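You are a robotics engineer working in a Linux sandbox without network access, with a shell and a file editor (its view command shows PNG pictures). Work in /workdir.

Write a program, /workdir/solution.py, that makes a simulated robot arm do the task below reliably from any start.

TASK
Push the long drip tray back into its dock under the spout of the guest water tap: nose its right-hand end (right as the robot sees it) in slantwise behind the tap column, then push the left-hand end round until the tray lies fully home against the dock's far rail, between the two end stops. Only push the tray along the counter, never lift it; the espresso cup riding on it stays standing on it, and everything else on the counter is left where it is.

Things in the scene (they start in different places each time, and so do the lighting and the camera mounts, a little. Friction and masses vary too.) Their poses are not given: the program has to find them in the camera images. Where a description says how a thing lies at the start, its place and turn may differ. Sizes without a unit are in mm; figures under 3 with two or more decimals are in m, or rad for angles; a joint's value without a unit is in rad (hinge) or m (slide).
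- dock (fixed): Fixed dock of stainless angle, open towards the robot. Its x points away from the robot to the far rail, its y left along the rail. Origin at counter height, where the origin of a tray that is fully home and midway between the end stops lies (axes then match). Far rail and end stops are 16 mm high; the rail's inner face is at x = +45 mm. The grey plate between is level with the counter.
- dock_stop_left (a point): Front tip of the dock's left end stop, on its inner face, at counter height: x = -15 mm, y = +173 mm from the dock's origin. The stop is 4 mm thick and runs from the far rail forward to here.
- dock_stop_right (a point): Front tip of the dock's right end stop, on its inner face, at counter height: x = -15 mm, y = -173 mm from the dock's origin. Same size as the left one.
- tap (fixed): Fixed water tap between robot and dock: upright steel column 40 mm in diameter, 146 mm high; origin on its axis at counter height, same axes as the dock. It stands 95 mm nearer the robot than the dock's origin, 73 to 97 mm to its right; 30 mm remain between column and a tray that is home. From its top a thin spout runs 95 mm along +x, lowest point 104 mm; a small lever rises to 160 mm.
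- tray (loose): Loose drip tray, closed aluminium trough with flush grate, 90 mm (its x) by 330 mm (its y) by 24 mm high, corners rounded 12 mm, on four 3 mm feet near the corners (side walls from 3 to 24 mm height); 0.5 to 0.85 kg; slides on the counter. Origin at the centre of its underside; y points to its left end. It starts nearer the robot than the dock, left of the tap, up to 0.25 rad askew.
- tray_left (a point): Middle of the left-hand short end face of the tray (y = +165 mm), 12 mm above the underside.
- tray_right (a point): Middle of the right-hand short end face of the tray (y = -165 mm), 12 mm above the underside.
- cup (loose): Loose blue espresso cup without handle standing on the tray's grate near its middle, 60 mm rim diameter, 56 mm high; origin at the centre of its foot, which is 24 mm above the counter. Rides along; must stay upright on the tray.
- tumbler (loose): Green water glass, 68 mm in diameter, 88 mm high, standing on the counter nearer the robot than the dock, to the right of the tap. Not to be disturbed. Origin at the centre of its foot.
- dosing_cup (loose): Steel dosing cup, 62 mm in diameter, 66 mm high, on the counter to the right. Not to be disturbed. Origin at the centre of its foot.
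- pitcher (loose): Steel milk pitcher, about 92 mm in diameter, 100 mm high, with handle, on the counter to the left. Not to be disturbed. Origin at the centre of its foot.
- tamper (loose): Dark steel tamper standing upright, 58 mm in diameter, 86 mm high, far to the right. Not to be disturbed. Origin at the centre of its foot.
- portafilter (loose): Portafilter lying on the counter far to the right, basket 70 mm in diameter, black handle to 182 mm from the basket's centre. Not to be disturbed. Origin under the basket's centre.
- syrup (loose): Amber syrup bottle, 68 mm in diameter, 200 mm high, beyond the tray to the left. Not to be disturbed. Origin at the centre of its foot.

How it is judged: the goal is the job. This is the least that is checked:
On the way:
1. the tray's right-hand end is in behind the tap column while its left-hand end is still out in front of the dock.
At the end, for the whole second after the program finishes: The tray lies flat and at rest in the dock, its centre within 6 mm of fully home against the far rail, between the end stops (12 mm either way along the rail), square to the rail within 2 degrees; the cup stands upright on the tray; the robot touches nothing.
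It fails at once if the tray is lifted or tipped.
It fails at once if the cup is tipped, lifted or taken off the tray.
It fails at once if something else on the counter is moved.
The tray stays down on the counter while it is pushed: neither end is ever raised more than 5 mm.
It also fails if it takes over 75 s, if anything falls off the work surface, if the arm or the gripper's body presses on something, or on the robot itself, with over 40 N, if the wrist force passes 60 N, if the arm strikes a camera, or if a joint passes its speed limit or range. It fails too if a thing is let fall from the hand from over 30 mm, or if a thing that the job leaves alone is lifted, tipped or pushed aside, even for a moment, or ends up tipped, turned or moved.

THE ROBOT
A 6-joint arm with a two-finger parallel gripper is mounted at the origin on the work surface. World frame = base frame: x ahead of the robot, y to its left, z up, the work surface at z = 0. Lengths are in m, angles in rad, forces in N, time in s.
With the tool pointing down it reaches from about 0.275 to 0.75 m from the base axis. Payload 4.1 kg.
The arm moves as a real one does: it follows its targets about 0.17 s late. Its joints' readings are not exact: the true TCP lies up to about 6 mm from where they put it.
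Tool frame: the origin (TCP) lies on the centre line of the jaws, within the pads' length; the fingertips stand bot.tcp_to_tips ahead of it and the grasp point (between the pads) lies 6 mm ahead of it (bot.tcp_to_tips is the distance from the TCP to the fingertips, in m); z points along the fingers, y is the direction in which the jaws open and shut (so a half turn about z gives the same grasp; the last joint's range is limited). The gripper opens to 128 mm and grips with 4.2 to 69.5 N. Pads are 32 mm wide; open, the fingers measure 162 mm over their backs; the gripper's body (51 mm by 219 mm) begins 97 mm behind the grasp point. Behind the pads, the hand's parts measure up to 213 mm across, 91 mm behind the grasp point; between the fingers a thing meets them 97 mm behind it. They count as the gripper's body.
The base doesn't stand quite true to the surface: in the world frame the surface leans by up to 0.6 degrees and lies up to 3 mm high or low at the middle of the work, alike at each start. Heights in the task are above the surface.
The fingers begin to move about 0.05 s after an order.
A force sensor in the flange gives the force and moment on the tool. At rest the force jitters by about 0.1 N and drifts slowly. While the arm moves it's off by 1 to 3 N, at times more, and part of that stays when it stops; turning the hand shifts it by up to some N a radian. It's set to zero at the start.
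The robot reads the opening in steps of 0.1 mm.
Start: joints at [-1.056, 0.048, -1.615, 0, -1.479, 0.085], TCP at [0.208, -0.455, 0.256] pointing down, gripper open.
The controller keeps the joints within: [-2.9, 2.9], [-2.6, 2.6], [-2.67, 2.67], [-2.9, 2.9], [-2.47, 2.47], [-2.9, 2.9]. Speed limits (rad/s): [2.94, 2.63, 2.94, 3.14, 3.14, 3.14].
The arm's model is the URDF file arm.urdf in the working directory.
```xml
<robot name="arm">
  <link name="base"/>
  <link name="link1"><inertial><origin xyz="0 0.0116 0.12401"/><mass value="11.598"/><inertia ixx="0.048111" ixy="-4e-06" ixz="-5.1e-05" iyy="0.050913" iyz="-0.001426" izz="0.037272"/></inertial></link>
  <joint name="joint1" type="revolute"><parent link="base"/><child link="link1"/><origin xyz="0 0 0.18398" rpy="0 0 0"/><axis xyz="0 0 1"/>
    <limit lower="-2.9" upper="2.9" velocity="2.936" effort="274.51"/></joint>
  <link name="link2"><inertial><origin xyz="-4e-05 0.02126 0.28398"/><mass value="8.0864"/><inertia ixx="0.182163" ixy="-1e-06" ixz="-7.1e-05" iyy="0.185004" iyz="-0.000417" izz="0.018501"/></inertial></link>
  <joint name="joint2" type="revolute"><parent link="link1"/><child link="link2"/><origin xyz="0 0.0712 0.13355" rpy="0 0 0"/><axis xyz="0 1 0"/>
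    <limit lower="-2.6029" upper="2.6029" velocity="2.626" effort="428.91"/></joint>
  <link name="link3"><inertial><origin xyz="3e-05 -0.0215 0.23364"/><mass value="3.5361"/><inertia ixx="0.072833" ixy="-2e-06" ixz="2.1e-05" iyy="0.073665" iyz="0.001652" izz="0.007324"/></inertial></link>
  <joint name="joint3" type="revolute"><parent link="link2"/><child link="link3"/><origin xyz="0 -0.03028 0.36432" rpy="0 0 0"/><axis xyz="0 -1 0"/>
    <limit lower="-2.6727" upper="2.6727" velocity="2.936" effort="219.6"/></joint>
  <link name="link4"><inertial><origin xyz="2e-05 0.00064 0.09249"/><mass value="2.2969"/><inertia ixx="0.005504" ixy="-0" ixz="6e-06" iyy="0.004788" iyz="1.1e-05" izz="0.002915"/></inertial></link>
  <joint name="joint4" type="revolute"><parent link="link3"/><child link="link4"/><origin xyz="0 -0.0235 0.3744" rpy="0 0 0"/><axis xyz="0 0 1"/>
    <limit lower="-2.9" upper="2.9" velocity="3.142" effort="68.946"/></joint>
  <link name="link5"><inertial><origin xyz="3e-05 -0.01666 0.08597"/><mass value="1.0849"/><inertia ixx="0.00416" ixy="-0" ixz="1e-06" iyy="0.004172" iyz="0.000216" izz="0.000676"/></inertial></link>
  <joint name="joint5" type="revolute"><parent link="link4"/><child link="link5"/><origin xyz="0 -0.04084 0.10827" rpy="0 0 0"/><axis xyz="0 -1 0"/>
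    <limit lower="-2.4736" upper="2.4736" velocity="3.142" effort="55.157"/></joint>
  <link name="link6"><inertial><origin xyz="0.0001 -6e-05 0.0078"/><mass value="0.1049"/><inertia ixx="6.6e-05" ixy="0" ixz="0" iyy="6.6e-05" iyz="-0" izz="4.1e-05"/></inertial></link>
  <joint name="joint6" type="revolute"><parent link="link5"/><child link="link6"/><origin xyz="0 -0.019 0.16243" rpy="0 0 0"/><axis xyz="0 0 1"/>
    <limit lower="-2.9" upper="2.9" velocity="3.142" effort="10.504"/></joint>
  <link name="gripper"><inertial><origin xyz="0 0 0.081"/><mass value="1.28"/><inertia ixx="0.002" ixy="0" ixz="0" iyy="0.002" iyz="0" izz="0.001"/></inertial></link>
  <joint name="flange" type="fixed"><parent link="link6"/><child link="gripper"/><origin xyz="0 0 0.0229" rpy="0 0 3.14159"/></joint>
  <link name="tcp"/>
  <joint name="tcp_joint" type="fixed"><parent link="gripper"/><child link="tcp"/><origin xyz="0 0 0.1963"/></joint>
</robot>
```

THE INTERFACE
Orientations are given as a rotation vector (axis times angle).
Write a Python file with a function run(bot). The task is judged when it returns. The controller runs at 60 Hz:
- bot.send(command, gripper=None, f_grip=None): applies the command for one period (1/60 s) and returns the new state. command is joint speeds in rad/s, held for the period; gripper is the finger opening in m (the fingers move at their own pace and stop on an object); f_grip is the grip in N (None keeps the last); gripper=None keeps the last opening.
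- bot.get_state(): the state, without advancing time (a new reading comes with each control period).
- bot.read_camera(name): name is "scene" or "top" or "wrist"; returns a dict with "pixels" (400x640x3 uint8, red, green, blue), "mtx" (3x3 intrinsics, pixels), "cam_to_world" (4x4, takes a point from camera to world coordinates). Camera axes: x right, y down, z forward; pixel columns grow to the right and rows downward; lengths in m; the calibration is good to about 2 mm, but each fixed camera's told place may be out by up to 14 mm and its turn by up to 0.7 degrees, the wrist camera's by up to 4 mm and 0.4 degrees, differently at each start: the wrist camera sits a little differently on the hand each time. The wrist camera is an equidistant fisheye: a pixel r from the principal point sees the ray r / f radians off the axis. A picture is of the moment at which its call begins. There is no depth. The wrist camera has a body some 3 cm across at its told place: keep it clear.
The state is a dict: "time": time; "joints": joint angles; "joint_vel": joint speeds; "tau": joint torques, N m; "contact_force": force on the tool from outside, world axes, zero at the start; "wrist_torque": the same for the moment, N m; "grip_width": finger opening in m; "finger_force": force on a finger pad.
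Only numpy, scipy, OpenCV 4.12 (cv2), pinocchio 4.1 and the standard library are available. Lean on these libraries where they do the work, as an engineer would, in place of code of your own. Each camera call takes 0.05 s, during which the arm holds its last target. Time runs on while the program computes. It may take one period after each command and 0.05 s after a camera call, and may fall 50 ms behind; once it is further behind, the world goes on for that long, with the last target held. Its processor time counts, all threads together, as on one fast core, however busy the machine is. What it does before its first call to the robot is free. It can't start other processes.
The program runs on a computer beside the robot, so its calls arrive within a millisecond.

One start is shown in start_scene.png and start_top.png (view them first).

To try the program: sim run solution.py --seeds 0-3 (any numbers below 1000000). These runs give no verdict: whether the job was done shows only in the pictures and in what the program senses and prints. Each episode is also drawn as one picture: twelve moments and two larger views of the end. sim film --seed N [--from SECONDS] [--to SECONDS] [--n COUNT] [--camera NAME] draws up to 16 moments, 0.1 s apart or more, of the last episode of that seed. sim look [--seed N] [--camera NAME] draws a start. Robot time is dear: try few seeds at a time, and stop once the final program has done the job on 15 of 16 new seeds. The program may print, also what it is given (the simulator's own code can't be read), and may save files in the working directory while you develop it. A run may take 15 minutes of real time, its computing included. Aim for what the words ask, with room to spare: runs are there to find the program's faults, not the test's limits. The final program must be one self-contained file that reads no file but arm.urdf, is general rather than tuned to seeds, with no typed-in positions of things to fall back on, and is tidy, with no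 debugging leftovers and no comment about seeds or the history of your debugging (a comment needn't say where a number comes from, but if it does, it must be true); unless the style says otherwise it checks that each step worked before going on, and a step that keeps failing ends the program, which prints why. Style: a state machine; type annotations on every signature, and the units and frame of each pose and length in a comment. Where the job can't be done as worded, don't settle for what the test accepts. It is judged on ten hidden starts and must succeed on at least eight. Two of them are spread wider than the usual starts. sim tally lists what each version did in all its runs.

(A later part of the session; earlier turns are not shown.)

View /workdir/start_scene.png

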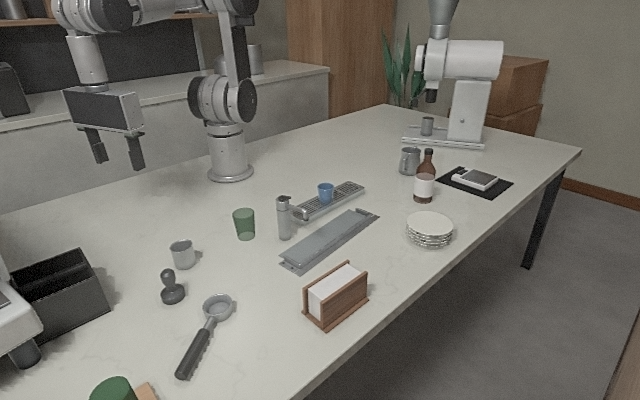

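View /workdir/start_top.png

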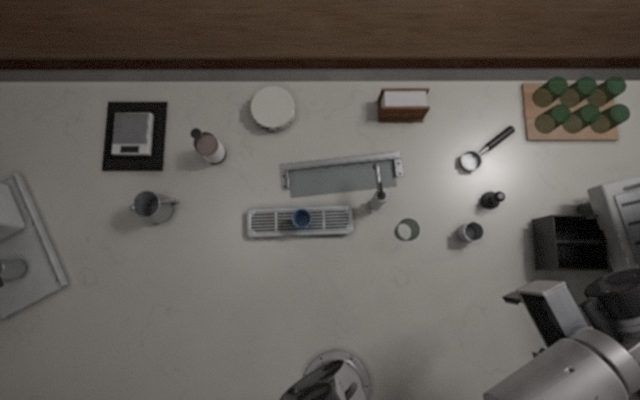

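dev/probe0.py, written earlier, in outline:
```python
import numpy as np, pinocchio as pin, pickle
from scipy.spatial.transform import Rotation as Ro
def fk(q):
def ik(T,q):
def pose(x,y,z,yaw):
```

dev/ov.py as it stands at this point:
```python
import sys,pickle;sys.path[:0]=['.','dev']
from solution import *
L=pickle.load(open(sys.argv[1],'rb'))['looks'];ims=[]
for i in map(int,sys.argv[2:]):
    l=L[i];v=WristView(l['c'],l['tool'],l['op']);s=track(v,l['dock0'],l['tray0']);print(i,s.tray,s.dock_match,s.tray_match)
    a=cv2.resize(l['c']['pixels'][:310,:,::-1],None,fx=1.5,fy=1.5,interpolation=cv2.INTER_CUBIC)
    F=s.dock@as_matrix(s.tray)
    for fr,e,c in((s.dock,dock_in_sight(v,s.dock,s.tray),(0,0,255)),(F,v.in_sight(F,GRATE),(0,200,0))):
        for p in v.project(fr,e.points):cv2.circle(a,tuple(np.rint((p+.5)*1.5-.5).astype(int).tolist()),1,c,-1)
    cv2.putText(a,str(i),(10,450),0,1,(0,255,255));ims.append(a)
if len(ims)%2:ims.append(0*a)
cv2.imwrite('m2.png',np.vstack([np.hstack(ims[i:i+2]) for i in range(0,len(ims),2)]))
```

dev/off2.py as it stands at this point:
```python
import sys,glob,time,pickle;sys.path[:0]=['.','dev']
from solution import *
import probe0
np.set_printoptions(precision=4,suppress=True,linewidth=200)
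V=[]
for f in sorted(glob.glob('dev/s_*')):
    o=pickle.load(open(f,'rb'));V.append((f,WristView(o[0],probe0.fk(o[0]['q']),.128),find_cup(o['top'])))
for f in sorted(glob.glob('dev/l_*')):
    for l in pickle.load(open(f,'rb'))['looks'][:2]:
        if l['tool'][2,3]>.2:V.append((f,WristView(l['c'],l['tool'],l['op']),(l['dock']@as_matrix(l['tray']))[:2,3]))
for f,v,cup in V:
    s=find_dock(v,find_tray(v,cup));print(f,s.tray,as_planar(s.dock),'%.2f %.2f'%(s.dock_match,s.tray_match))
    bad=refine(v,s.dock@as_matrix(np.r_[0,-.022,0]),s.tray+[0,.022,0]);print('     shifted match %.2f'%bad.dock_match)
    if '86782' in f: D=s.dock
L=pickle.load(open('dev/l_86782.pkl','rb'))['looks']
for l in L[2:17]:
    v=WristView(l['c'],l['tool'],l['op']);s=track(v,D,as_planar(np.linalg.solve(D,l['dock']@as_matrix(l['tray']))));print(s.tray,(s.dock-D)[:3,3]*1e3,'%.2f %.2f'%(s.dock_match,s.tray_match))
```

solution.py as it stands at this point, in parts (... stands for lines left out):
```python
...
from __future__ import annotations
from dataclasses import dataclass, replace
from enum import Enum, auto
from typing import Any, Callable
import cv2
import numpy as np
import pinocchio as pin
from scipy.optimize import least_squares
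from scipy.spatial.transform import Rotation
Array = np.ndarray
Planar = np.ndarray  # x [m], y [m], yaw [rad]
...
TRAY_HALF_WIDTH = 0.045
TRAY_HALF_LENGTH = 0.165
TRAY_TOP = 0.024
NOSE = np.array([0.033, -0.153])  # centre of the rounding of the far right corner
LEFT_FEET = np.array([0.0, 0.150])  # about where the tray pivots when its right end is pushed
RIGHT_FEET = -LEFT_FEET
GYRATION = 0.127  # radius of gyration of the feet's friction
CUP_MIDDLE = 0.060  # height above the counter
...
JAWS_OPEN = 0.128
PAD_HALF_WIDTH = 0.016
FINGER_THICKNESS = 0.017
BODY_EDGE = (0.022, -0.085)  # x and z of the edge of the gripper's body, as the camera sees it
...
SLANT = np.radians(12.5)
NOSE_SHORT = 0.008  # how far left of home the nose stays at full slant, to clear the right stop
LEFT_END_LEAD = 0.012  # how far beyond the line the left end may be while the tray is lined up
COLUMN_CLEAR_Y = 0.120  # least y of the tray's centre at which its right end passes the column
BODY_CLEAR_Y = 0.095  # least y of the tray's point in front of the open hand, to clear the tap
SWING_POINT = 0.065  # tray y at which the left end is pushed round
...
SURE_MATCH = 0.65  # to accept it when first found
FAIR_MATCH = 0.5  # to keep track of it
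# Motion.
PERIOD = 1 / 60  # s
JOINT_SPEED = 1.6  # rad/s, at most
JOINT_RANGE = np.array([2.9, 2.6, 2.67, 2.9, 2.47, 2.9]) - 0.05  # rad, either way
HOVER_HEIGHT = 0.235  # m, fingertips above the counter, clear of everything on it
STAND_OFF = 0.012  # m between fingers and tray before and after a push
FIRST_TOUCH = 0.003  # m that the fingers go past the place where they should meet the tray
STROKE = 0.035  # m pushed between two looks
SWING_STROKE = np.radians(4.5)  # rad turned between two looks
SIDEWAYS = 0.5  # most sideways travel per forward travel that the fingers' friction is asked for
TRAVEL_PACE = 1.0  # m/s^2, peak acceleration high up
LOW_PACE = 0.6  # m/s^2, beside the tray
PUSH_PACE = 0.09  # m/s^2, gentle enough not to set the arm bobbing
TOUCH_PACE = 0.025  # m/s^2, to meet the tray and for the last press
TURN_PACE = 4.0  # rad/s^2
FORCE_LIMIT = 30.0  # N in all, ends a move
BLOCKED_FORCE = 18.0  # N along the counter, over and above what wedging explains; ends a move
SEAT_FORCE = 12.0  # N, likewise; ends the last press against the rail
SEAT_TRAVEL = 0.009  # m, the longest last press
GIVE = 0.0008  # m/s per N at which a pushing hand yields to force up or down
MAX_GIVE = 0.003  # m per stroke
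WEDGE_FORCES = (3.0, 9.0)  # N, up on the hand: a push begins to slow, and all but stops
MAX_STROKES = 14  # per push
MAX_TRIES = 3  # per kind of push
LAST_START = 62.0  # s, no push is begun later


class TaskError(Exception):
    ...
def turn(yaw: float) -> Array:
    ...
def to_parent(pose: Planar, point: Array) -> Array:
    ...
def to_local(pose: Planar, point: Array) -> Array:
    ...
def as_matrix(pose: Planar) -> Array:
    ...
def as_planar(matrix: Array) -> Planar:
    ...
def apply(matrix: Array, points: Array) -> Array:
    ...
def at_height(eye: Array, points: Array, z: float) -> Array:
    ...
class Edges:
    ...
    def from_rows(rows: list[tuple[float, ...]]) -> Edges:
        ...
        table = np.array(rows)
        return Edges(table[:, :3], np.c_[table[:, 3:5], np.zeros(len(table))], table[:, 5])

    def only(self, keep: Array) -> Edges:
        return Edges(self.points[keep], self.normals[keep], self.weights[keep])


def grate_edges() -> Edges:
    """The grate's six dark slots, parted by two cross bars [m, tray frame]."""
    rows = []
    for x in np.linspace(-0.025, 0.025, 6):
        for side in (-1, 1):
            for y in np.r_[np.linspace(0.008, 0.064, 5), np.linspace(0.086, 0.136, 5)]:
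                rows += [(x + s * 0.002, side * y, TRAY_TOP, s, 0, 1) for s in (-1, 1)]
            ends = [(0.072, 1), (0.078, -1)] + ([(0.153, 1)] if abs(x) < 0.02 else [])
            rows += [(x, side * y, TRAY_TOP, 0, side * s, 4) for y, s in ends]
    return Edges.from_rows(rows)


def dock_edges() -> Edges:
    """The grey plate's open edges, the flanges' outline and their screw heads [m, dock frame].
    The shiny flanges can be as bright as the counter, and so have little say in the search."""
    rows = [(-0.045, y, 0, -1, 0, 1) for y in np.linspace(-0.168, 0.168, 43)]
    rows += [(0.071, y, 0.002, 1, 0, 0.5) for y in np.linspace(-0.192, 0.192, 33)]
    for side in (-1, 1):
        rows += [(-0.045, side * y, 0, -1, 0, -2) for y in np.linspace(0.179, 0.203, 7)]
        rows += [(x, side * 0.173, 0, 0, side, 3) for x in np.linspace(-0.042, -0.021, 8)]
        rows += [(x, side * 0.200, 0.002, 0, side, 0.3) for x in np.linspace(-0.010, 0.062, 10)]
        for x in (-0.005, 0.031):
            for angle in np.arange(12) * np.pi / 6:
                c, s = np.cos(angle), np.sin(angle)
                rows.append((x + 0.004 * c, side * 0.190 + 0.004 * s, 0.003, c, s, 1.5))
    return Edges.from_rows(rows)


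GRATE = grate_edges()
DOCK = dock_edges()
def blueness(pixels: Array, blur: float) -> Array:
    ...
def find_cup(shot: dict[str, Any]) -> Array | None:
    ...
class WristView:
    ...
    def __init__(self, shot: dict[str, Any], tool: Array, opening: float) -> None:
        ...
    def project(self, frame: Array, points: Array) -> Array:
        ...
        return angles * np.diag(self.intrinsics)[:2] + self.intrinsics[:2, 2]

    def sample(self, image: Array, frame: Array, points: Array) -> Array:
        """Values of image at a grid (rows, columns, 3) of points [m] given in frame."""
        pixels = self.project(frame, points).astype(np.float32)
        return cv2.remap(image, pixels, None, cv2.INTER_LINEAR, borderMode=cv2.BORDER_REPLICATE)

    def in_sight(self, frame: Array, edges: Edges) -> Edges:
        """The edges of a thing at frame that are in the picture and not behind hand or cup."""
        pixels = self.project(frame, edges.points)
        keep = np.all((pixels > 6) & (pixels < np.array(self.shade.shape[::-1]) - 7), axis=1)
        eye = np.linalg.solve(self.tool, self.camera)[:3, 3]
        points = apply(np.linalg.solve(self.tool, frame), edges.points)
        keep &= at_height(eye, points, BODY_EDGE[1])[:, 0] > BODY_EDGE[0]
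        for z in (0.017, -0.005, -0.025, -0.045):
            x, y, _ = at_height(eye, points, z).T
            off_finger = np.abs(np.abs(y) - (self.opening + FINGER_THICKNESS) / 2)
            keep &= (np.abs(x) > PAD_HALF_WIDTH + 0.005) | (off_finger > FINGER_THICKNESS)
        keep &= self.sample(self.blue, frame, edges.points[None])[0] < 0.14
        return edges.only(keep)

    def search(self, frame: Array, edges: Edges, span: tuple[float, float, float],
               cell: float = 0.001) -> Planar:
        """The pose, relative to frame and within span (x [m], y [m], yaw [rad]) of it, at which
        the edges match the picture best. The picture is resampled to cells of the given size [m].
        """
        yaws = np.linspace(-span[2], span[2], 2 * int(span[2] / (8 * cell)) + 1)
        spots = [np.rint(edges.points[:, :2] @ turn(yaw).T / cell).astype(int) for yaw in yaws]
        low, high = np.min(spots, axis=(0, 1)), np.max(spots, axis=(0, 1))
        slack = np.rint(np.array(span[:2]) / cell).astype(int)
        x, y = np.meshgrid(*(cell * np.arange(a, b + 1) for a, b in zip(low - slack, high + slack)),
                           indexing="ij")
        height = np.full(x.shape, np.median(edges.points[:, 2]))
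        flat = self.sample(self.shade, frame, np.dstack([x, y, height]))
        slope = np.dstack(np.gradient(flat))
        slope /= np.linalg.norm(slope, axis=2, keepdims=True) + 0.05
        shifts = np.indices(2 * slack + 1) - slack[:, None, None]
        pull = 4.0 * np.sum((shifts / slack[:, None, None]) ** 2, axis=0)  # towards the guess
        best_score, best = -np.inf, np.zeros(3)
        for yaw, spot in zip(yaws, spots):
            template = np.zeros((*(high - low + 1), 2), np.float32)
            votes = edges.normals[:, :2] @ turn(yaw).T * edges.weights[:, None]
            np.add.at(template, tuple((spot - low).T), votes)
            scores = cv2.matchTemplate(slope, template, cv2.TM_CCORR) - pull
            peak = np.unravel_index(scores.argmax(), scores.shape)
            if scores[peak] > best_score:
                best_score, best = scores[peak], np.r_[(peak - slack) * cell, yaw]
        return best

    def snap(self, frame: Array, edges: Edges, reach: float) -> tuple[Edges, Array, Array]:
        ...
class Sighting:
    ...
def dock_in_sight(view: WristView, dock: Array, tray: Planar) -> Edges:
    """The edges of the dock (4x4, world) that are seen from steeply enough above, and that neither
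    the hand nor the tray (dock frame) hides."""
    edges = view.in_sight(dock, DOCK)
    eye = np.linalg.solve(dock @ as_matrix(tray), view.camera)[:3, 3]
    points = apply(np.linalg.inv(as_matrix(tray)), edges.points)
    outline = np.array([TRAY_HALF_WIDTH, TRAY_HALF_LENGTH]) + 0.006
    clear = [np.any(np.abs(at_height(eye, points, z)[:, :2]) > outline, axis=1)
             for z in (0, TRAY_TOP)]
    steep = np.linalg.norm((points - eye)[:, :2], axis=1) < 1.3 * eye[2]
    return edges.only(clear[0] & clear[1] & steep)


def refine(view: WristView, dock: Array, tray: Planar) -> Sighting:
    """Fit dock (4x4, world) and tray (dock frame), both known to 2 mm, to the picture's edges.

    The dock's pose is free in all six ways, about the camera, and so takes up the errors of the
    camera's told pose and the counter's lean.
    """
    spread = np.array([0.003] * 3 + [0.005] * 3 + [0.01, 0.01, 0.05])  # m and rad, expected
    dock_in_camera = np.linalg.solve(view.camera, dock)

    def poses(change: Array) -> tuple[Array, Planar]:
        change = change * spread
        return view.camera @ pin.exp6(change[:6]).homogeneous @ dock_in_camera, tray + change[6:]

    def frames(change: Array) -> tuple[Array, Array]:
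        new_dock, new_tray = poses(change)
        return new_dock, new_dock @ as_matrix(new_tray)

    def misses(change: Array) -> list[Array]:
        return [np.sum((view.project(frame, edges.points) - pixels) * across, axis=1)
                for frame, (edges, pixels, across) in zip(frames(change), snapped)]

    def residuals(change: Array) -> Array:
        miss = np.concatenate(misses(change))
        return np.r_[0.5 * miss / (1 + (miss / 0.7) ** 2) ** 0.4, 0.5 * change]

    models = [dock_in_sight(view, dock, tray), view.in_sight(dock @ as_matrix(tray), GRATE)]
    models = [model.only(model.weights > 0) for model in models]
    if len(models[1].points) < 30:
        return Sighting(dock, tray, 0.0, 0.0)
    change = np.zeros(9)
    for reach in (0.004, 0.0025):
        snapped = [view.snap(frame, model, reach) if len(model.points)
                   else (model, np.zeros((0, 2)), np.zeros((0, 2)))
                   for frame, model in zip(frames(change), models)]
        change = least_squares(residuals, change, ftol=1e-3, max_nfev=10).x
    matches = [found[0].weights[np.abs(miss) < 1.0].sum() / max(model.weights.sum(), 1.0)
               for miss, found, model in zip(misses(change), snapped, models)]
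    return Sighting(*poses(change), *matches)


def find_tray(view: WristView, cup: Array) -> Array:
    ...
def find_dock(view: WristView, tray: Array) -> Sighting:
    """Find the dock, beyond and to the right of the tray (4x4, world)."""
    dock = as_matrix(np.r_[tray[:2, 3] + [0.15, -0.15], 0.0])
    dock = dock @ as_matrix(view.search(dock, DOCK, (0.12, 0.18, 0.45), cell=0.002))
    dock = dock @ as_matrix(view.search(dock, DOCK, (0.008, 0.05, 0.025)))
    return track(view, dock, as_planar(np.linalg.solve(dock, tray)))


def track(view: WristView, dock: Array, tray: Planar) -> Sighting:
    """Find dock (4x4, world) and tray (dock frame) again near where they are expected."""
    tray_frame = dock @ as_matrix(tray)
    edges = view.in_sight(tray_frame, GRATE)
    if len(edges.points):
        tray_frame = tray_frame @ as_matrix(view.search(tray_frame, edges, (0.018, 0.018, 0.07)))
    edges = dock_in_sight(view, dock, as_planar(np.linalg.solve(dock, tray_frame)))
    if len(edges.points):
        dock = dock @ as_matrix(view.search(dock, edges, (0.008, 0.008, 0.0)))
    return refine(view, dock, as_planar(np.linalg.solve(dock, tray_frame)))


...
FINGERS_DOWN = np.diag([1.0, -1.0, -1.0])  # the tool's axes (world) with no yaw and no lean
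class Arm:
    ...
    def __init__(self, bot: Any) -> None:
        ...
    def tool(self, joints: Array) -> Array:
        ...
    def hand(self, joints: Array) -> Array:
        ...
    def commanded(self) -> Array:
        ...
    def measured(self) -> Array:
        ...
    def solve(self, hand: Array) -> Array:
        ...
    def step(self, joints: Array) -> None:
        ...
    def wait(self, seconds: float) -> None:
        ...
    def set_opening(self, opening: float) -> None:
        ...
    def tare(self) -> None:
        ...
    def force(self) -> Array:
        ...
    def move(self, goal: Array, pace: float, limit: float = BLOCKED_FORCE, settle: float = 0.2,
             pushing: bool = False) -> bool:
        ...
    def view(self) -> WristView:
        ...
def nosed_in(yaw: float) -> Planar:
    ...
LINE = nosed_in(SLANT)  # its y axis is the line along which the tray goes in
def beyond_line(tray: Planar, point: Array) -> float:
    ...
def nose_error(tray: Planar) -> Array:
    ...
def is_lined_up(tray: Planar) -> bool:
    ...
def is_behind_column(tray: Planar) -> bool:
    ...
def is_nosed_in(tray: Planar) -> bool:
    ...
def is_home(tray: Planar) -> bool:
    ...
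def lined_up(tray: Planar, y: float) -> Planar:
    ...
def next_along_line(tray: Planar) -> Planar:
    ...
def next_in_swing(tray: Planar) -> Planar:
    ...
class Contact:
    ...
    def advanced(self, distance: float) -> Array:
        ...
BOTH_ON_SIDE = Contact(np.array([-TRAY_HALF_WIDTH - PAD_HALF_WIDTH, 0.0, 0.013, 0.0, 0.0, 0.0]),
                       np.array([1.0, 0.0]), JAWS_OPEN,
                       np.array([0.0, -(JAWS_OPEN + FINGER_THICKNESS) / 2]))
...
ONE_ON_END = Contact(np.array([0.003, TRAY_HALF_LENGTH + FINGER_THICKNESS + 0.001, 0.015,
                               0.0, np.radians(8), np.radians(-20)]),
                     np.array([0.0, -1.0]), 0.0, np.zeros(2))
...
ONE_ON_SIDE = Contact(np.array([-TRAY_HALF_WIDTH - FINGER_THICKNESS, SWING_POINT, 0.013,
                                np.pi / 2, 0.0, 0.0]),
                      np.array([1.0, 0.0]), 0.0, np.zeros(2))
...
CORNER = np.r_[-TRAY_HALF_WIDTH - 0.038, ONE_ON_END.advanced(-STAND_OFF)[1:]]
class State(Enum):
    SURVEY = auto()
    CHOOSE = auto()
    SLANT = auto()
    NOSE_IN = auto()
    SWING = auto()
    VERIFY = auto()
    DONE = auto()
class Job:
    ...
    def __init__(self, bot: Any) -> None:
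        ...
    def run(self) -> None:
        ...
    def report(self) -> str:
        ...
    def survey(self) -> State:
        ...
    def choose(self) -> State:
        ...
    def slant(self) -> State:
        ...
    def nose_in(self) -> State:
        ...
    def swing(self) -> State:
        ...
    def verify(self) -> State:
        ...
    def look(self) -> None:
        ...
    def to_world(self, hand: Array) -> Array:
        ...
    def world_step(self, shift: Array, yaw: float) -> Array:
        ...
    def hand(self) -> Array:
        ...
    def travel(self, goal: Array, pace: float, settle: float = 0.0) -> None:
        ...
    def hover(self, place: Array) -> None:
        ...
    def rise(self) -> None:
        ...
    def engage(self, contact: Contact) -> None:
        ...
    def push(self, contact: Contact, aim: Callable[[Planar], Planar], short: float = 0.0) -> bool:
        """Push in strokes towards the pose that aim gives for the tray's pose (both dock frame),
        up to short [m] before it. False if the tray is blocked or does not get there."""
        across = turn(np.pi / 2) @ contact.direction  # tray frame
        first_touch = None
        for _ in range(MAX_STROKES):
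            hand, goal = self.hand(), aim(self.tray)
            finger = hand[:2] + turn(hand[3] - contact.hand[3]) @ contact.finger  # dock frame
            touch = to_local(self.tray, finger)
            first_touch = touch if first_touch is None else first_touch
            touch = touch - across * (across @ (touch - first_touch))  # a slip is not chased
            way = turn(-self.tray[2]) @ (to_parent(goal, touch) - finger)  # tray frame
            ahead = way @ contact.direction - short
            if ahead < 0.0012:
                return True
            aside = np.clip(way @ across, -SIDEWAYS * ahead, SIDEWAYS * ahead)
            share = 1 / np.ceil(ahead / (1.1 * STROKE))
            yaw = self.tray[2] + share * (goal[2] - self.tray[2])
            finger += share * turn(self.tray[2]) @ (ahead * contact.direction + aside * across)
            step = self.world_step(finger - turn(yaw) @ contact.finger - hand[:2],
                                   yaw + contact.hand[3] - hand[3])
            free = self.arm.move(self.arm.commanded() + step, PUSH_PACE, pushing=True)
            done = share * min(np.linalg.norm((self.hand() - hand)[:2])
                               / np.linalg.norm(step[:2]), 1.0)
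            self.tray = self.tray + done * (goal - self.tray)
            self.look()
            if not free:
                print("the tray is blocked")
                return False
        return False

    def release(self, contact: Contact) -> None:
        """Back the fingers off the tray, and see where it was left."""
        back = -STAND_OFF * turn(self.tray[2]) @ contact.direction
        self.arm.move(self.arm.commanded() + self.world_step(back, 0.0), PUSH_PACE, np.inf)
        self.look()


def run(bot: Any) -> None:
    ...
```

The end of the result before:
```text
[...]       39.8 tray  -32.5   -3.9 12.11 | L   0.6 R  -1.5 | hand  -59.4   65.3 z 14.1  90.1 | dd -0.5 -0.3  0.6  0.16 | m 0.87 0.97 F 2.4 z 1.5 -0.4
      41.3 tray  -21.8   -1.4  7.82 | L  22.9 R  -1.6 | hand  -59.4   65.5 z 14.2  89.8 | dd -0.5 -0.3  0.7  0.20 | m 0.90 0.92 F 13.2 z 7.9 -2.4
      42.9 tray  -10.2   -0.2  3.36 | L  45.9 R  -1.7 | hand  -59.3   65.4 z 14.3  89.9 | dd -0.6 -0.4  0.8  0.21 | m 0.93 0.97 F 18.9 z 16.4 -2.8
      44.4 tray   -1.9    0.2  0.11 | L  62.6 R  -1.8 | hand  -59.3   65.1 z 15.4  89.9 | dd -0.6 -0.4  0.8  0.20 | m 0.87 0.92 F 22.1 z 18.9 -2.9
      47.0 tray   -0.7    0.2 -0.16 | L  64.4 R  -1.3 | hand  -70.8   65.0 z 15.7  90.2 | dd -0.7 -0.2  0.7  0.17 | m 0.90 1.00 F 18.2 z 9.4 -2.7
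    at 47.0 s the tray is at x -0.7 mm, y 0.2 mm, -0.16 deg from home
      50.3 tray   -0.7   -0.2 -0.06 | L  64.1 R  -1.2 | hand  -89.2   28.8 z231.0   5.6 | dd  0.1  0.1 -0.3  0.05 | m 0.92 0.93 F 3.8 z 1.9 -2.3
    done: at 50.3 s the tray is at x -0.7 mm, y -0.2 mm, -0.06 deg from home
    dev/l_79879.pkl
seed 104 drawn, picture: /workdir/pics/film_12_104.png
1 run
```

```bash
cd /workdir; python3 - <<'E'
import sys,pickle,numpy as np
sys.path[:0]=['.','dev'];import probe0
np.set_printoptions(precision=2,suppress=True,linewidth=200)
s=np.array(pickle.load(open('dev/l_79879.pkl','rb'))['st'])
for a,b in((11.2,15.5),(39.7,47)):
  k=s[(s[:,0]>a)&(s[:,0]<b)];P=np.array([(probe0.fk(r[4:])@[0,0,.017,1])[:3] for r in k]);f0=s[np.searchsorted(s[:,0],a-2.2),1:4]
  for r,p in list(zip(k,P))[::5]:print('%.2f'%r[0],r[1:4]-f0,(p-P[0])*1e3)
E
python3 dev/ov.py dev/l_13137.pkl 10 11 12 13 19 25
```

View /workdir/m2.png

```text
11.25 [-3.67  0.91 -2.44] [0. 0. 0.]
11.33 [-3.98  0.34 -2.51] [ 0.16 -0.01 -0.11]
11.42 [-3.89  0.55 -2.25] [ 0.29 -0.01 -0.2 ]
11.50 [-4.32  1.06 -1.54] [ 0.5  -0.04 -0.28]
11.58 [-6.56  2.56  1.98] [ 0.81 -0.21 -0.31]
11.67 [-7.16  2.92  2.78] [ 1.57 -0.61 -0.3 ]
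11.75 [-6.23  2.32  1.29] [ 2.9  -1.33 -0.24]
11.83 [-3.31  1.6  -2.1 ] [ 4.9  -2.38 -0.1 ]
11.92 [-2.83  1.02 -2.76] [ 7.44 -3.77  0.03]
12.00 [-3.64  1.25 -2.27] [10.17 -5.48  0.  ]
12.08 [-7.46  4.76  5.26] [12.38 -7.42 -0.11]
12.17 [-10.42   6.74   9.52] [14.47 -9.37 -0.17]
12.25 [-9.53  5.19  7.75] [ 16.49 -10.91  -0.11]
12.33 [-4.31  1.7   0.22] [ 18.01 -11.81   0.02]
12.42 [-2.37  0.42 -1.94] [ 19.07 -12.39   0.37]
12.50 [-2.4   0.22 -2.36] [ 20.16 -12.89   0.82]
12.58 [-2.5   1.34 -2.  ] [ 21.31 -13.53   1.12]
12.67 [-3.6   2.22 -0.45] [ 22.6  -14.35   1.13]
12.75 [-7.61  6.32  6.73] [ 23.48 -15.23   0.99]
12.83 [-8.81  6.71  9.22] [ 24.21 -15.95   0.95]
12.92 [-6.51  3.3   4.05] [ 24.87 -16.45   1.03]
13.00 [-2.16  1.54 -1.99] [ 25.38 -16.74   1.22]
13.08 [-2.02  1.35 -2.3 ] [ 25.62 -16.92   1.36]
13.17 [-2.18  1.07 -2.69] [ 25.77 -17.01   1.45]
13.25 [-2.15  1.36 -2.67] [ 25.87 -17.07   1.51]
13.33 [-2.01  0.83 -2.88] [ 25.89 -17.09   1.52]
13.42 [-2.43  0.46 -2.54] [ 25.93 -17.09   1.52]
13.55 [-2.79 -0.45 -2.29] [ 26.04 -17.08   1.45]
13.63 [-4.14  0.29  2.06] [ 26.04 -17.08   1.36]
13.72 [-6.13  2.11  6.17] [ 26.04 -17.11   1.28]
13.80 [-9.21  5.91  7.05] [ 26.07 -17.19   1.27]
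13.88 [-4.75  1.79  1.56] [ 26.51 -17.42   1.37]
13.97 [-2.15  1.61 -2.48] [ 27.21 -17.75   1.58]
14.05 [-2.44  1.   -2.29] [ 28.09 -18.17   1.81]
14.13 [-2.82  1.75 -1.96] [ 29.15 -18.85   1.9 ]
14.22 [-3.72  2.99 -0.05] [ 30.56 -19.93   1.89]
14.30 [-6.29  3.95  3.46] [ 32.33 -21.44   1.84]
14.38 [-7.81  5.08  5.42] [ 34.44 -23.25   1.83]
14.47 [-7.64  4.36  5.63] [ 36.82 -25.09   1.88]
14.55 [-5.14  2.31  0.92] [ 39.17 -26.71   1.96]
14.63 [-2.79  1.44 -1.89] [ 41.39 -28.16   2.11]
14.72 [-3.92  1.82 -2.29] [ 43.41 -29.64   2.36]
14.80 [-2.97  1.54 -1.59] [ 45.48 -31.16   2.57]
14.88 [-4.1   2.99  0.6 ] [ 47.43 -32.57   2.56]
14.97 [-6.94  5.33  4.87] [ 48.61 -33.7    2.48]
15.05 [-7.77  4.86  5.66] [ 49.49 -34.47   2.49]
15.13 [-4.64  1.92  0.83] [ 50.22 -34.97   2.58]
15.22 [-2.64  1.61 -1.87] [ 50.68 -35.27   2.76]
15.30 [-2.78  1.4  -2.03] [ 50.86 -35.41   2.86]
15.38 [-2.61  1.27 -1.92] [ 50.89 -35.43   2.88]
15.47 [-2.59  0.85 -1.85] [ 50.88 -35.43   2.88]
39.72 [-1.71  0.89 -0.25] [0. 0. 0.]
39.85 [-2.24  0.92 -1.13] [ 0.01 -0.    0.03]
39.93 [-2.38  0.69 -1.46] [ 0.02 -0.    0.04]
40.02 [-2.54  1.21 -0.85] [ 0.03 -0.    0.02]
40.10 [-4.75  0.98  0.65] [0.04 0.01 0.  ]
40.18 [-8.24  3.17  3.78] [ 0.06  0.04 -0.02]
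40.27 [-12.92   1.26   7.8 ] [ 0.05  0.16 -0.03]
40.35 [-10.21   3.26   4.26] [1.13 0.58 0.02]
40.43 [-4.05  1.62 -1.58] [3.25 1.15 0.21]
40.52 [-4.52  1.43 -1.78] [5.02 1.63 0.52]
40.60 [-3.67  1.16 -1.93] [6.82 2.27 0.78]
40.68 [-2.59  0.75 -2.1 ] [8.76 3.12 0.93]
40.77 [-3.22  0.64 -1.96] [10.88  4.1   0.91]
40.85 [-2.54  0.99 -1.3 ] [12.9   5.04  0.67]
40.93 [-3.02  0.36 -1.21] [14.36  5.77  0.35]
41.02 [-5.66 -0.76  2.54] [15.04  6.15  0.12]
41.10 [-6.1  -1.32  1.08] [15.05  6.2   0.15]
41.18 [-2.53  0.37 -1.73] [15.29  6.31  0.26]
41.27 [-2.81  0.51 -1.91] [15.45  6.38  0.33]
41.40 [-3.52  0.71 -1.65] [15.7   6.45  0.35]
41.48 [-3.64  1.05 -1.57] [15.8   6.47  0.36]
41.57 [-3.96  1.14 -1.57] [16.02  6.52  0.4 ]
41.65 [-3.91  2.08 -1.58] [16.5   6.64  0.36]
41.73 [-4.29  1.47 -1.73] [17.58  6.89  0.27]
41.82 [-5.8   1.13  0.57] [19.23  7.29  0.15]
41.90 [-14.51  -1.61  11.88] [19.71  7.63  0.07]
41.98 [-17.86   1.42  15.52] [20.54  8.05  0.09]
42.07 [-7.99  3.01  2.45] [22.63  8.64  0.25]
42.15 [-3.3   2.58 -2.06] [25.28  9.03  0.78]
42.23 [-3.03  1.85 -2.64] [26.38  9.22  1.46]
42.32 [-3.43  1.6  -1.77] [27.01  9.4   1.85]
42.40 [-3.44  1.64 -2.02] [27.97  9.67  1.88]
42.48 [-3.2   0.65 -2.4 ] [29.26 10.02  1.65]
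42.57 [-2.72  0.86 -1.69] [30.54 10.39  1.31]
42.65 [-2.82  1.1  -1.89] [31.5  10.67  0.98]
42.73 [-2.6   1.07 -1.09] [31.93 10.82  0.77]
42.82 [-2.49  0.96 -1.31] [31.99 10.86  0.72]
42.90 [-2.38  0.6  -1.29] [31.99 10.87  0.72]
43.03 [-2.68  1.15 -1.05] [32.   10.87  0.72]
43.12 [-2.53  0.99 -1.  ] [31.99 10.87  0.72]
43.20 [-2.43  0.96 -1.15] [32.13 10.93  0.78]
43.28 [-3.1   1.66 -1.14] [32.78 11.12  0.92]
43.37 [-2.67  1.53 -1.8 ] [34.03 11.41  0.95]
43.45 [-3.98  1.55 -1.94] [35.56 11.73  0.81]
43.53 [-2.92  1.05 -1.31] [37.5  12.11  0.52]
43.62 [-12.31  -0.87  12.98] [38.39 12.4   0.29]
43.70 [-20.51  -1.15  18.87] [38.4  12.54  0.32]
43.78 [-11.03   2.44   7.2 ] [39.25 12.74  0.46]
43.87 [-1.73  0.63 -1.91] [42.42 13.09  1.11]
43.95 [-2.78  1.69 -2.58] [43.38 13.22  1.8 ]
44.03 [-2.54  1.51 -2.8 ] [43.64 13.27  2.24]
44.12 [-2.2   1.64 -2.92] [44.01 13.34  2.5 ]
44.20 [-2.06  1.39 -2.83] [44.34 13.42  2.48]
44.28 [-2.28  1.07 -2.21] [44.45 13.46  2.21]
44.37 [-2.16  0.95 -2.22] [44.33 13.45  1.89]
44.50 [-2.15  0.97 -1.76] [44.24 13.45  1.71]
44.58 [-3.08  0.99 -2.25] [44.25 13.45  1.7 ]
44.67 [-3.51  1.29 -1.04] [44.26 13.45  1.67]
44.75 [-3.88  1.21  2.78] [44.26 13.45  1.59]
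44.83 [-7.95  1.22  6.55] [44.3  13.45  1.56]
44.92 [-7.93  1.23  5.54] [44.31 13.45  1.59]
45.00 [-4.3   0.58  0.16] [44.51 13.46  1.66]
45.08 [-3.04  1.92 -1.91] [45.15 13.51  1.84]
45.17 [-6.64  1.85 -2.52] [45.79 13.56  2.  ]
45.25 [-8.06  1.98 -1.09] [45.78 13.55  1.84]
45.33 [-11.97   2.13   7.75] [45.78 13.55  1.63]
45.42 [-16.13   1.65   8.24] [45.8  13.55  1.67]
45.50 [-17.86   2.15   9.09] [45.8  13.55  1.69]
45.58 [-16.82   2.05   4.15] [45.79 13.54  1.76]
45.67 [-12.91   2.39   0.04] [45.77 13.53  1.81]
45.75 [-9.04  2.79 -0.32] [45.74 13.53  1.81]
45.83 [-7.95  2.7   0.04] [45.72 13.52  1.8 ]
45.92 [-7.32  2.83 -0.16] [45.72 13.53  1.81]
46.00 [-7.11  2.49 -0.38] [45.71 13.52  1.81]
46.08 [-6.09  2.64  1.08] [45.7  13.52  1.79]
46.17 [-4.04  2.14  2.5 ] [45.67 13.53  1.75]
46.25 [-0.84  0.41  0.58] [45.62 13.57  1.76]
46.33 [0.82 0.49 0.98] [44.84 13.68  1.86]
46.42 [1.13 0.16 0.59] [42.5  13.85  1.99]
46.50 [ 1.01 -0.1   0.13] [39.96 14.09  2.11]
46.58 [0.51 0.31 0.12] [37.71 14.31  2.25]
46.67 [0.72 0.33 0.62] [36.02 14.5   2.34]
46.75 [ 0.74 -0.04  0.65] [34.97 14.61  2.33]
46.83 [1.12 0.45 0.53] [34.45 14.66  2.21]
46.92 [1.22 0.38 0.63] [34.31 14.66  2.09]
10 [-0.05801516  0.12104029  0.22043763] 0.8549450549450549 0.9541284403669725
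11 [-0.06044121  0.08391133  0.22815041] 0.81 0.9620253164556962
12 [-0.05256546  0.04872546  0.22741031] 0.7192660550458716 0.9466666666666667
13 [-0.0354034   0.01804655  0.22783692] 0.8455445544554456 0.9487179487179487
19 [-1.04550683e-02  4.51533211e-07  6.69721206e-02] 0.8105263157894737 0.8395061728395061
25 [-0.00048753 -0.00014857 -0.00260847] 0.8837209302325582 0.8041237113402062
```

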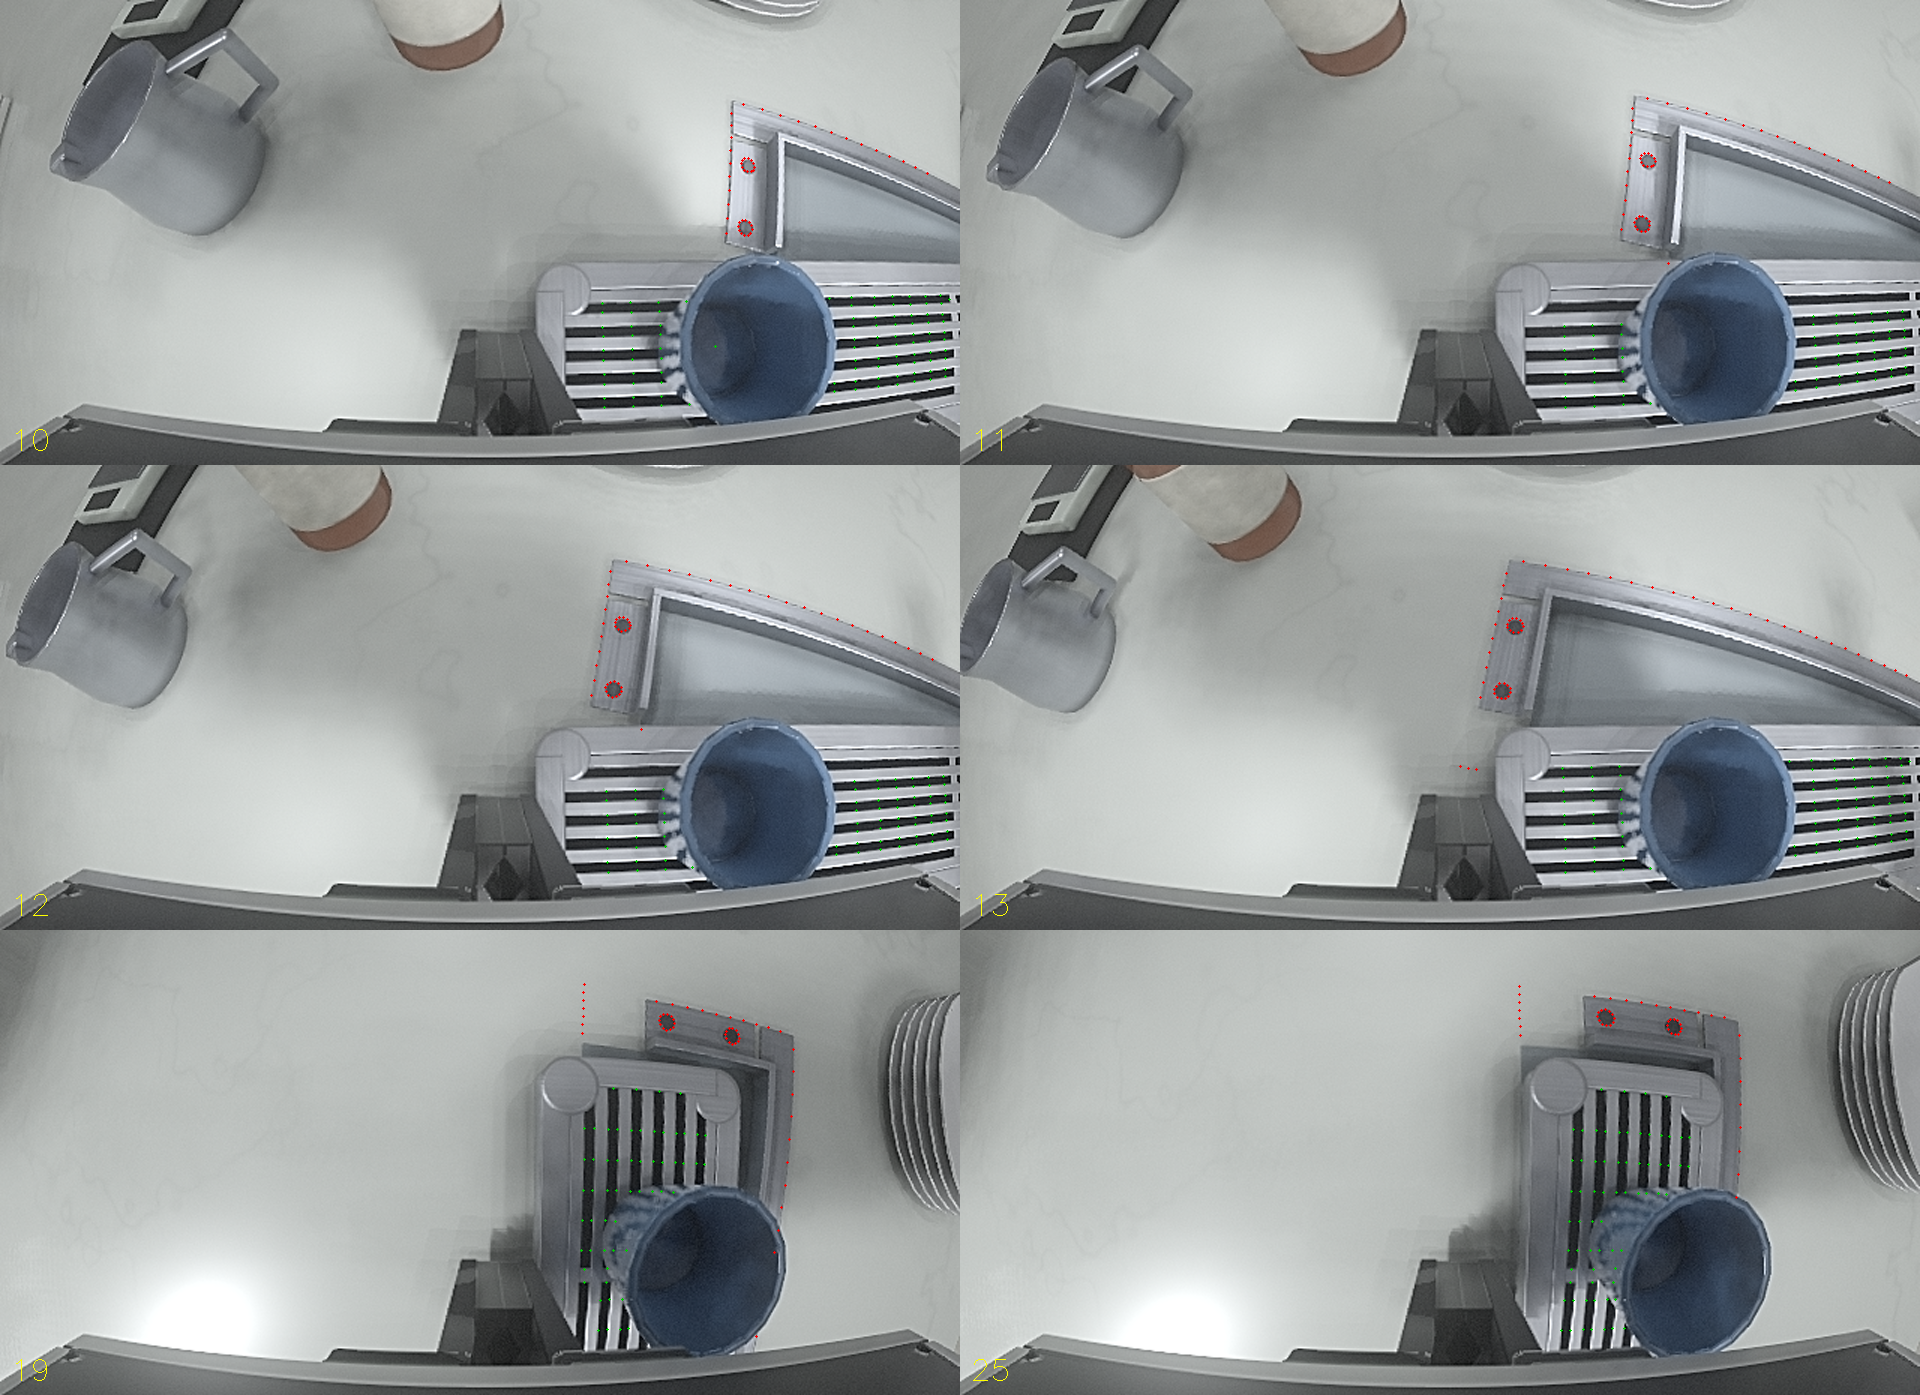

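```bash
cd /workdir; python3 - <<'E'
exec(open('dev/ed.py').read())
between("def grate_edges","def dock_edges",'''def grate_edges() -> Edges:
    """The grate's six dark slots, parted by two cross bars [m, tray frame]. The rim, where a
    seventh slot would be, votes against a match that is out by one slot."""
    rows = []
    for x in np.linspace(-0.035, 0.035, 8):
        is_slot = abs(x) < 0.03
        for side in (-1, 1):
            for y in np.r_[np.linspace(0.008, 0.064, 5), np.linspace(0.086, 0.136, 5)]:
                rows += [(x + s * 0.002, side * y, TRAY_TOP, s, 0, 1 if is_slot else -1.5)
                         for s in (-1, 1)]
            if is_slot:
                ends = [(0.072, 1), (0.078, -1)] + ([(0.153, 1)] if abs(x) < 0.02 else [])
                rows += [(x, side * y, TRAY_TOP, 0, side * s, 4) for y, s in ends]
    return Edges.from_rows(rows)


''')
R("keep &= (np.abs(x) > PAD_HALF_WIDTH + 0.005) | (off_finger > FINGER_THICKNESS)","keep &= (np.abs(x) > PAD_HALF_WIDTH + 0.004) | (off_finger > FINGER_THICKNESS * 0.7)")
R("(0.017, -0.005, -0.025, -0.045)","(0.017, -0.005, -0.025, -0.045, -0.065)")
R("keepdims=True) + 0.05","keepdims=True) + 0.1")
R("GIVE = 0.0008  # m/s per N at which a pushing hand yields to force up or down","GIVE = 0.0003  # m/s per N at which a pushing hand yields to force up or down; more sets it hunting")
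R("WEDGE_FORCES = (3.0, 9.0)","WEDGE_FORCES = (6.0, 16.0)")
R("FORCE_LIMIT = 30.0","FORCE_LIMIT = 35.0")
R("STROKE = 0.035","STROKE = 0.038")
R("SWING_STROKE = np.radians(4.5)  # rad turned between two looks\n","SWING_STROKE = np.radians(6.5)  # rad turned between two looks\nSTROKE_TIME = 1.7  # s; a quicker stroke sets the arm bobbing\n")
R("PUSH_PACE = 0.09  # m/s^2, gentle enough not to set the arm bobbing\n","RELEASE_PACE = 0.1  # m/s^2, to back off the tray\n")
R('''            free = self.arm.move(self.arm.commanded() + step, PUSH_PACE, pushing=True)
            done = share * min(np.linalg.norm((self.hand() - hand)[:2])
                               / np.linalg.norm(step[:2]), 1.0)
''','''            length = np.linalg.norm(step[:2])
            pace = max(2 * np.pi * length / STROKE_TIME ** 2, TOUCH_PACE)
            free = self.arm.move(self.arm.commanded() + step, pace, pushing=True)
            done = share * min(np.linalg.norm((self.hand() - hand)[:2]) / length, 1.0)
''')
R("0.0), PUSH_PACE, np.inf)","0.0), RELEASE_PACE, np.inf)")
save()
E
cat > dev/stress.py <<'E'
import sys,glob,time,pickle;sys.path[:0]=['.','dev']
from solution import *
from multiprocessing import Pool
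np.set_printoptions(precision=1,suppress=True,linewidth=200)
def job(f):
    cv2.setNumThreads(1);rng=np.random.default_rng(0);out=[];n=0;mm=[1,1]
    for i,l in enumerate(pickle.load(open(f,'rb'))['looks']):
        v=WristView(l['c'],l['tool'],l['op']);ref=track(v,l['dock0'],l['tray0']);d=ref.tray-l['tray']
        mm=np.minimum(mm,[ref.dock_match,ref.tray_match])
        if np.abs(d*[1e3,1e3,57*3]).max()>1.5:out.append(f'  {i} differs from log {d*[1e3,1e3,57]}')
        for k in range(4):
            s=track(v,l['dock0']@as_matrix(rng.uniform(-1,1,3)*[.002,.002,.002]),ref.tray+rng.uniform(-1,1,3)*[.009,.009,.03]);e=(s.tray-ref.tray)*[1e3,1e3,57];n+=1
            if np.abs(e*[1,1,3]).max()>2:out.append(f'  {i} perturbed {e} m {s.dock_match:.2f} {s.tray_match:.2f}')
    return '\n'.join([f'{f} {n} min match {mm[0]:.2f} {mm[1]:.2f}']+out)
with Pool(4) as p:print(*p.map(job,sys.argv[1:]),sep='\n')
E
OMP_NUM_THREADS=1 python3 dev/stress.py dev/l_102840.pkl dev/l_13137.pkl dev/l_79879.pkl dev/l_17211.pkl; python3 dev/off2.py | grep pkl
```

```text
dev/l_102840.pkl 88 min match 0.68 0.80
  10 differs from log [ 9.8  1.4 -0. ]
  15 perturbed [-1.2 15.8  0.3] m 0.57 0.84
  16 perturbed [-1.2 16.1  0.3] m 0.51 0.83
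  16 perturbed [ 5.8 16.1  0.2] m 0.78 0.83
  17 perturbed [-1.  17.5  0.2] m 0.50 0.73
dev/l_13137.pkl 108 min match 0.58 0.78
  11 differs from log [9.8 2.  0. ]
  12 differs from log [9.5 3.  0. ]
  15 perturbed [-3.6 16.6 -0. ] m 0.82 0.83
dev/l_79879.pkl 92 min match 0.60 0.83
dev/l_17211.pkl 124 min match 0.75 0.82
  1 differs from log [-0.1 -4.2  0.1]
  2 differs from log [ 0.2 -2.   0. ]
dev/s_501166.pkl [-0.1374  0.1474  0.1101] [ 0.6267  0.0788 -0.0595] 0.99 0.92
dev/s_504827.pkl [-0.1353  0.1746  0.2106] [ 0.6243 -0.1389 -0.107 ] 0.77 0.89
dev/s_535226.pkl [-0.1303  0.1644  0.151 ] [0.6894 0.0847 0.1179] 0.98 0.88
dev/s_540140.pkl [-0.1348  0.1699  0.0039] [ 0.6722 -0.0612  0.0215] 0.91 0.97
dev/s_582780.pkl [-0.1375  0.1562  0.074 ] [ 0.6819 -0.1377 -0.1113] 0.86 0.96
dev/l_102840.pkl [-0.1271  0.1657  0.071 ] [0.6737 0.1029 0.0065] 0.94 0.94
dev/l_12437.pkl [-0.1319  0.1757 -0.0725] [ 0.6706 -0.0125  0.0982] 0.79 0.94
dev/l_13137.pkl [-0.1311  0.176  -0.0768] [ 0.6698 -0.0131  0.1004] 0.93 0.87
dev/l_17211.pkl [-0.1323  0.1685 -0.1308] [ 0.6926 -0.0171 -0.0322] 0.95 0.98
dev/l_79879.pkl [-0.1294  0.1673 -0.1262] [ 0.6277 -0.0799 -0.0976] 0.98 0.93
dev/l_86782.pkl [-0.1272  0.1658  0.0707] [0.6746 0.1031 0.007 ] 0.78 0.94
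dev/l_86782.pkl [-0.0386  0.1531  0.0285] [0.5923 0.1175 0.0492] 0.39 0.97
```

```bash
cd /workdir; python3 - <<'E'
exec(open('dev/ed.py').read())
between("def grate_edges","def dock_edges",'''def grate_edges() -> Edges:
    """The grate's six dark slots, parted by two cross bars [m, tray frame]. The rim votes against
    a match that lays a slot on it."""
    rows = []
    for x in np.linspace(-0.035, 0.035, 8):
        is_slot, reaches_rim = abs(x) < 0.03, abs(x) < 0.02
        sides = [(y, 1 if is_slot else -1.5)
                 for y in np.r_[np.linspace(0.008, 0.064, 5), np.linspace(0.086, 0.136, 5)]]
        ends = [(0.072, 1), (0.078, -1)] if is_slot else []
        if reaches_rim:
            sides += [(0.148, 1), (0.158, -1.5)]
            ends += [(0.153, 1)]
        for half in (-1, 1):
            rows += [(x + s * 0.002, half * y, TRAY_TOP, s, 0, w) for y, w in sides for s in (-1, 1)]
            rows += [(x, half * y, TRAY_TOP, 0, half * s, 4) for y, s in ends]
    return Edges.from_rows(rows)


''')
between("    def in_sight(self","    def search",'''    def in_sight(self, frame: Array, edges: Edges, mind_fingers: bool = True) -> Edges:
        """The edges of a thing at frame that are in the picture and not behind hand or cup."""
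        pixels = self.project(frame, edges.points)
        keep = np.all((pixels > 6) & (pixels < np.array(self.shade.shape[::-1]) - 7), axis=1)
        keep &= self.sample(self.blue, frame, edges.points[None])[0] < 0.14
        eye = np.linalg.solve(self.tool, self.camera)[:3, 3]
        points = apply(np.linalg.solve(self.tool, frame), edges.points)
        keep &= at_height(eye, points, BODY_EDGE[1])[:, 0] > BODY_EDGE[0]
        if mind_fingers:
            for z in np.linspace(-0.065, 0.017, 5):
                x, y, _ = at_height(eye, points, z).T
                off_finger = np.abs(np.abs(y) - (self.opening + FINGER_THICKNESS) / 2)
                keep &= (np.abs(x) > PAD_HALF_WIDTH + 0.004) | (off_finger > 0.7 * FINGER_THICKNESS)
        return edges.only(keep)

    def off_tray(self, frame: Array, points: Array, tray: Array) -> Array:
        """Which points (..., 3) [m], given in frame, the tray (4x4, world) does not hide."""
        eye = np.linalg.solve(tray, self.camera)[:3, 3]
        points = apply(np.linalg.solve(tray, frame), points)
        outline = np.array([TRAY_HALF_WIDTH, TRAY_HALF_LENGTH]) + 0.006
        return np.all([np.any(np.abs(at_height(eye, points, z)[..., :2]) > outline, axis=-1)
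                       for z in (0, TRAY_TOP)], axis=0)

''')
R('''               cell: float = 0.001) -> Planar:
        """The pose, relative to frame and within span (x [m], y [m], yaw [rad]) of it, at which
        the edges match the picture best. The picture is resampled to cells of the given size [m].
        """''','''               cell: float = 0.001, tray: Array | None = None) -> Planar:
        """The pose, relative to frame and within span (x [m], y [m], yaw [rad]) of it, at which
        the edges match the picture best. The picture is resampled to cells of the given size [m];
        if a tray (4x4, world) is given, its part of the picture is left out.
        """''')
R('''        height = np.full(x.shape, np.median(edges.points[:, 2]))
        flat = self.sample(self.shade, frame, np.dstack([x, y, height]))
        slope = np.dstack(np.gradient(flat))
        slope /= np.linalg.norm(slope, axis=2, keepdims=True) + 0.1
''','''        grid = np.dstack([x, y, np.full(x.shape, np.median(edges.points[:, 2]))])
        slope = np.dstack(np.gradient(self.sample(self.shade, frame, grid)))
        slope /= np.linalg.norm(slope, axis=2, keepdims=True) + 0.07
        if tray is not None:
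            slope[~self.off_tray(frame, grid, tray)] = 0
''')
R("pull = 4.0 *","pull = 6.0 *")
between("    eye = np.linalg.solve(dock @ as_matrix(tray), view.camera)","def refine",'''    eye = np.linalg.solve(dock, view.camera)[:3, 3]
    steep = np.linalg.norm((edges.points - eye)[:, :2], axis=1) < 1.4 * eye[2]
    return edges.only(steep & view.off_tray(dock, edges.points, dock @ as_matrix(tray)))


''')
R("cell=0.002))","cell=0.002, tray=tray))")
R("(0.008, 0.05, 0.025)))","(0.008, 0.05, 0.025), tray=tray))")
R("edges = view.in_sight(tray_frame, GRATE)","edges = view.in_sight(tray_frame, GRATE, mind_fingers=False)")
save()
E
OMP_NUM_THREADS=1 python3 dev/stress.py dev/l_102840.pkl dev/l_13137.pkl dev/l_79879.pkl dev/l_17211.pkl; python3 dev/off2.py | grep pkl
```

```text
dev/l_102840.pkl 88 min match 0.65 0.81
  1 differs from log [-0.   4.8  0. ]
  10 differs from log [ 9.8  1.5 -0. ]
  15 perturbed [-1.3 15.8  0.3] m 0.53 0.83
  16 differs from log [5.4 5.6 0.4]
  16 perturbed [-5.3 -5.6 -0.3] m 0.65 0.84
  16 perturbed [-5.5 -5.5 -0.3] m 0.67 0.84
  16 perturbed [-6.6 10.5  0. ] m 0.63 0.84
  16 perturbed [ 0.5 10.5 -0.1] m 0.78 0.84
  17 perturbed [-1.  17.4  0.2] m 0.50 0.74
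dev/l_13137.pkl 108 min match 0.58 0.80
  2 perturbed [ 0.1  5.3 -0. ] m 0.91 0.96
  11 differs from log [9.8 2.  0. ]
  12 differs from log [9.5 3.  0. ]
dev/l_79879.pkl 92 min match 0.60 0.83
  2 perturbed [0.  6.1 0. ] m 0.85 0.99
dev/l_17211.pkl 124 min match 0.75 0.83
  1 differs from log [-0.  -4.1  0. ]
  2 differs from log [ 0.2 -2.   0. ]
dev/s_501166.pkl [-0.1374  0.1473  0.1105] [ 0.6267  0.0788 -0.0596] 0.98 0.96
dev/s_504827.pkl [-0.1354  0.1745  0.2105] [ 0.6243 -0.1389 -0.107 ] 0.78 0.92
dev/s_535226.pkl [-0.1303  0.1644  0.1512] [0.6894 0.0847 0.1178] 0.98 0.88
dev/s_540140.pkl [-0.1348  0.1699  0.0036] [ 0.6722 -0.0612  0.0215] 0.92 0.98
dev/s_582780.pkl [-0.1375  0.1562  0.074 ] [ 0.682  -0.1377 -0.1112] 0.85 0.96
dev/l_102840.pkl [-0.1271  0.1657  0.0709] [0.6737 0.1029 0.0066] 0.93 0.94
dev/l_12437.pkl [-0.1319  0.1757 -0.0722] [ 0.6706 -0.0124  0.0982] 0.79 0.94
dev/l_13137.pkl [-0.1311  0.1759 -0.0763] [ 0.6698 -0.0131  0.1004] 0.93 0.88
dev/l_17211.pkl [-0.1324  0.1687 -0.1308] [ 0.6926 -0.0172 -0.0321] 0.96 0.98
dev/l_79879.pkl [-0.1294  0.1673 -0.1262] [ 0.6277 -0.0799 -0.0977] 0.98 0.94
dev/l_86782.pkl [-0.1272  0.1658  0.0708] [0.6746 0.1031 0.0071] 0.79 0.94
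dev/l_86782.pkl [-0.1271  0.1664  0.0705] [0.6751 0.1032 0.0076] 0.88 0.98
```

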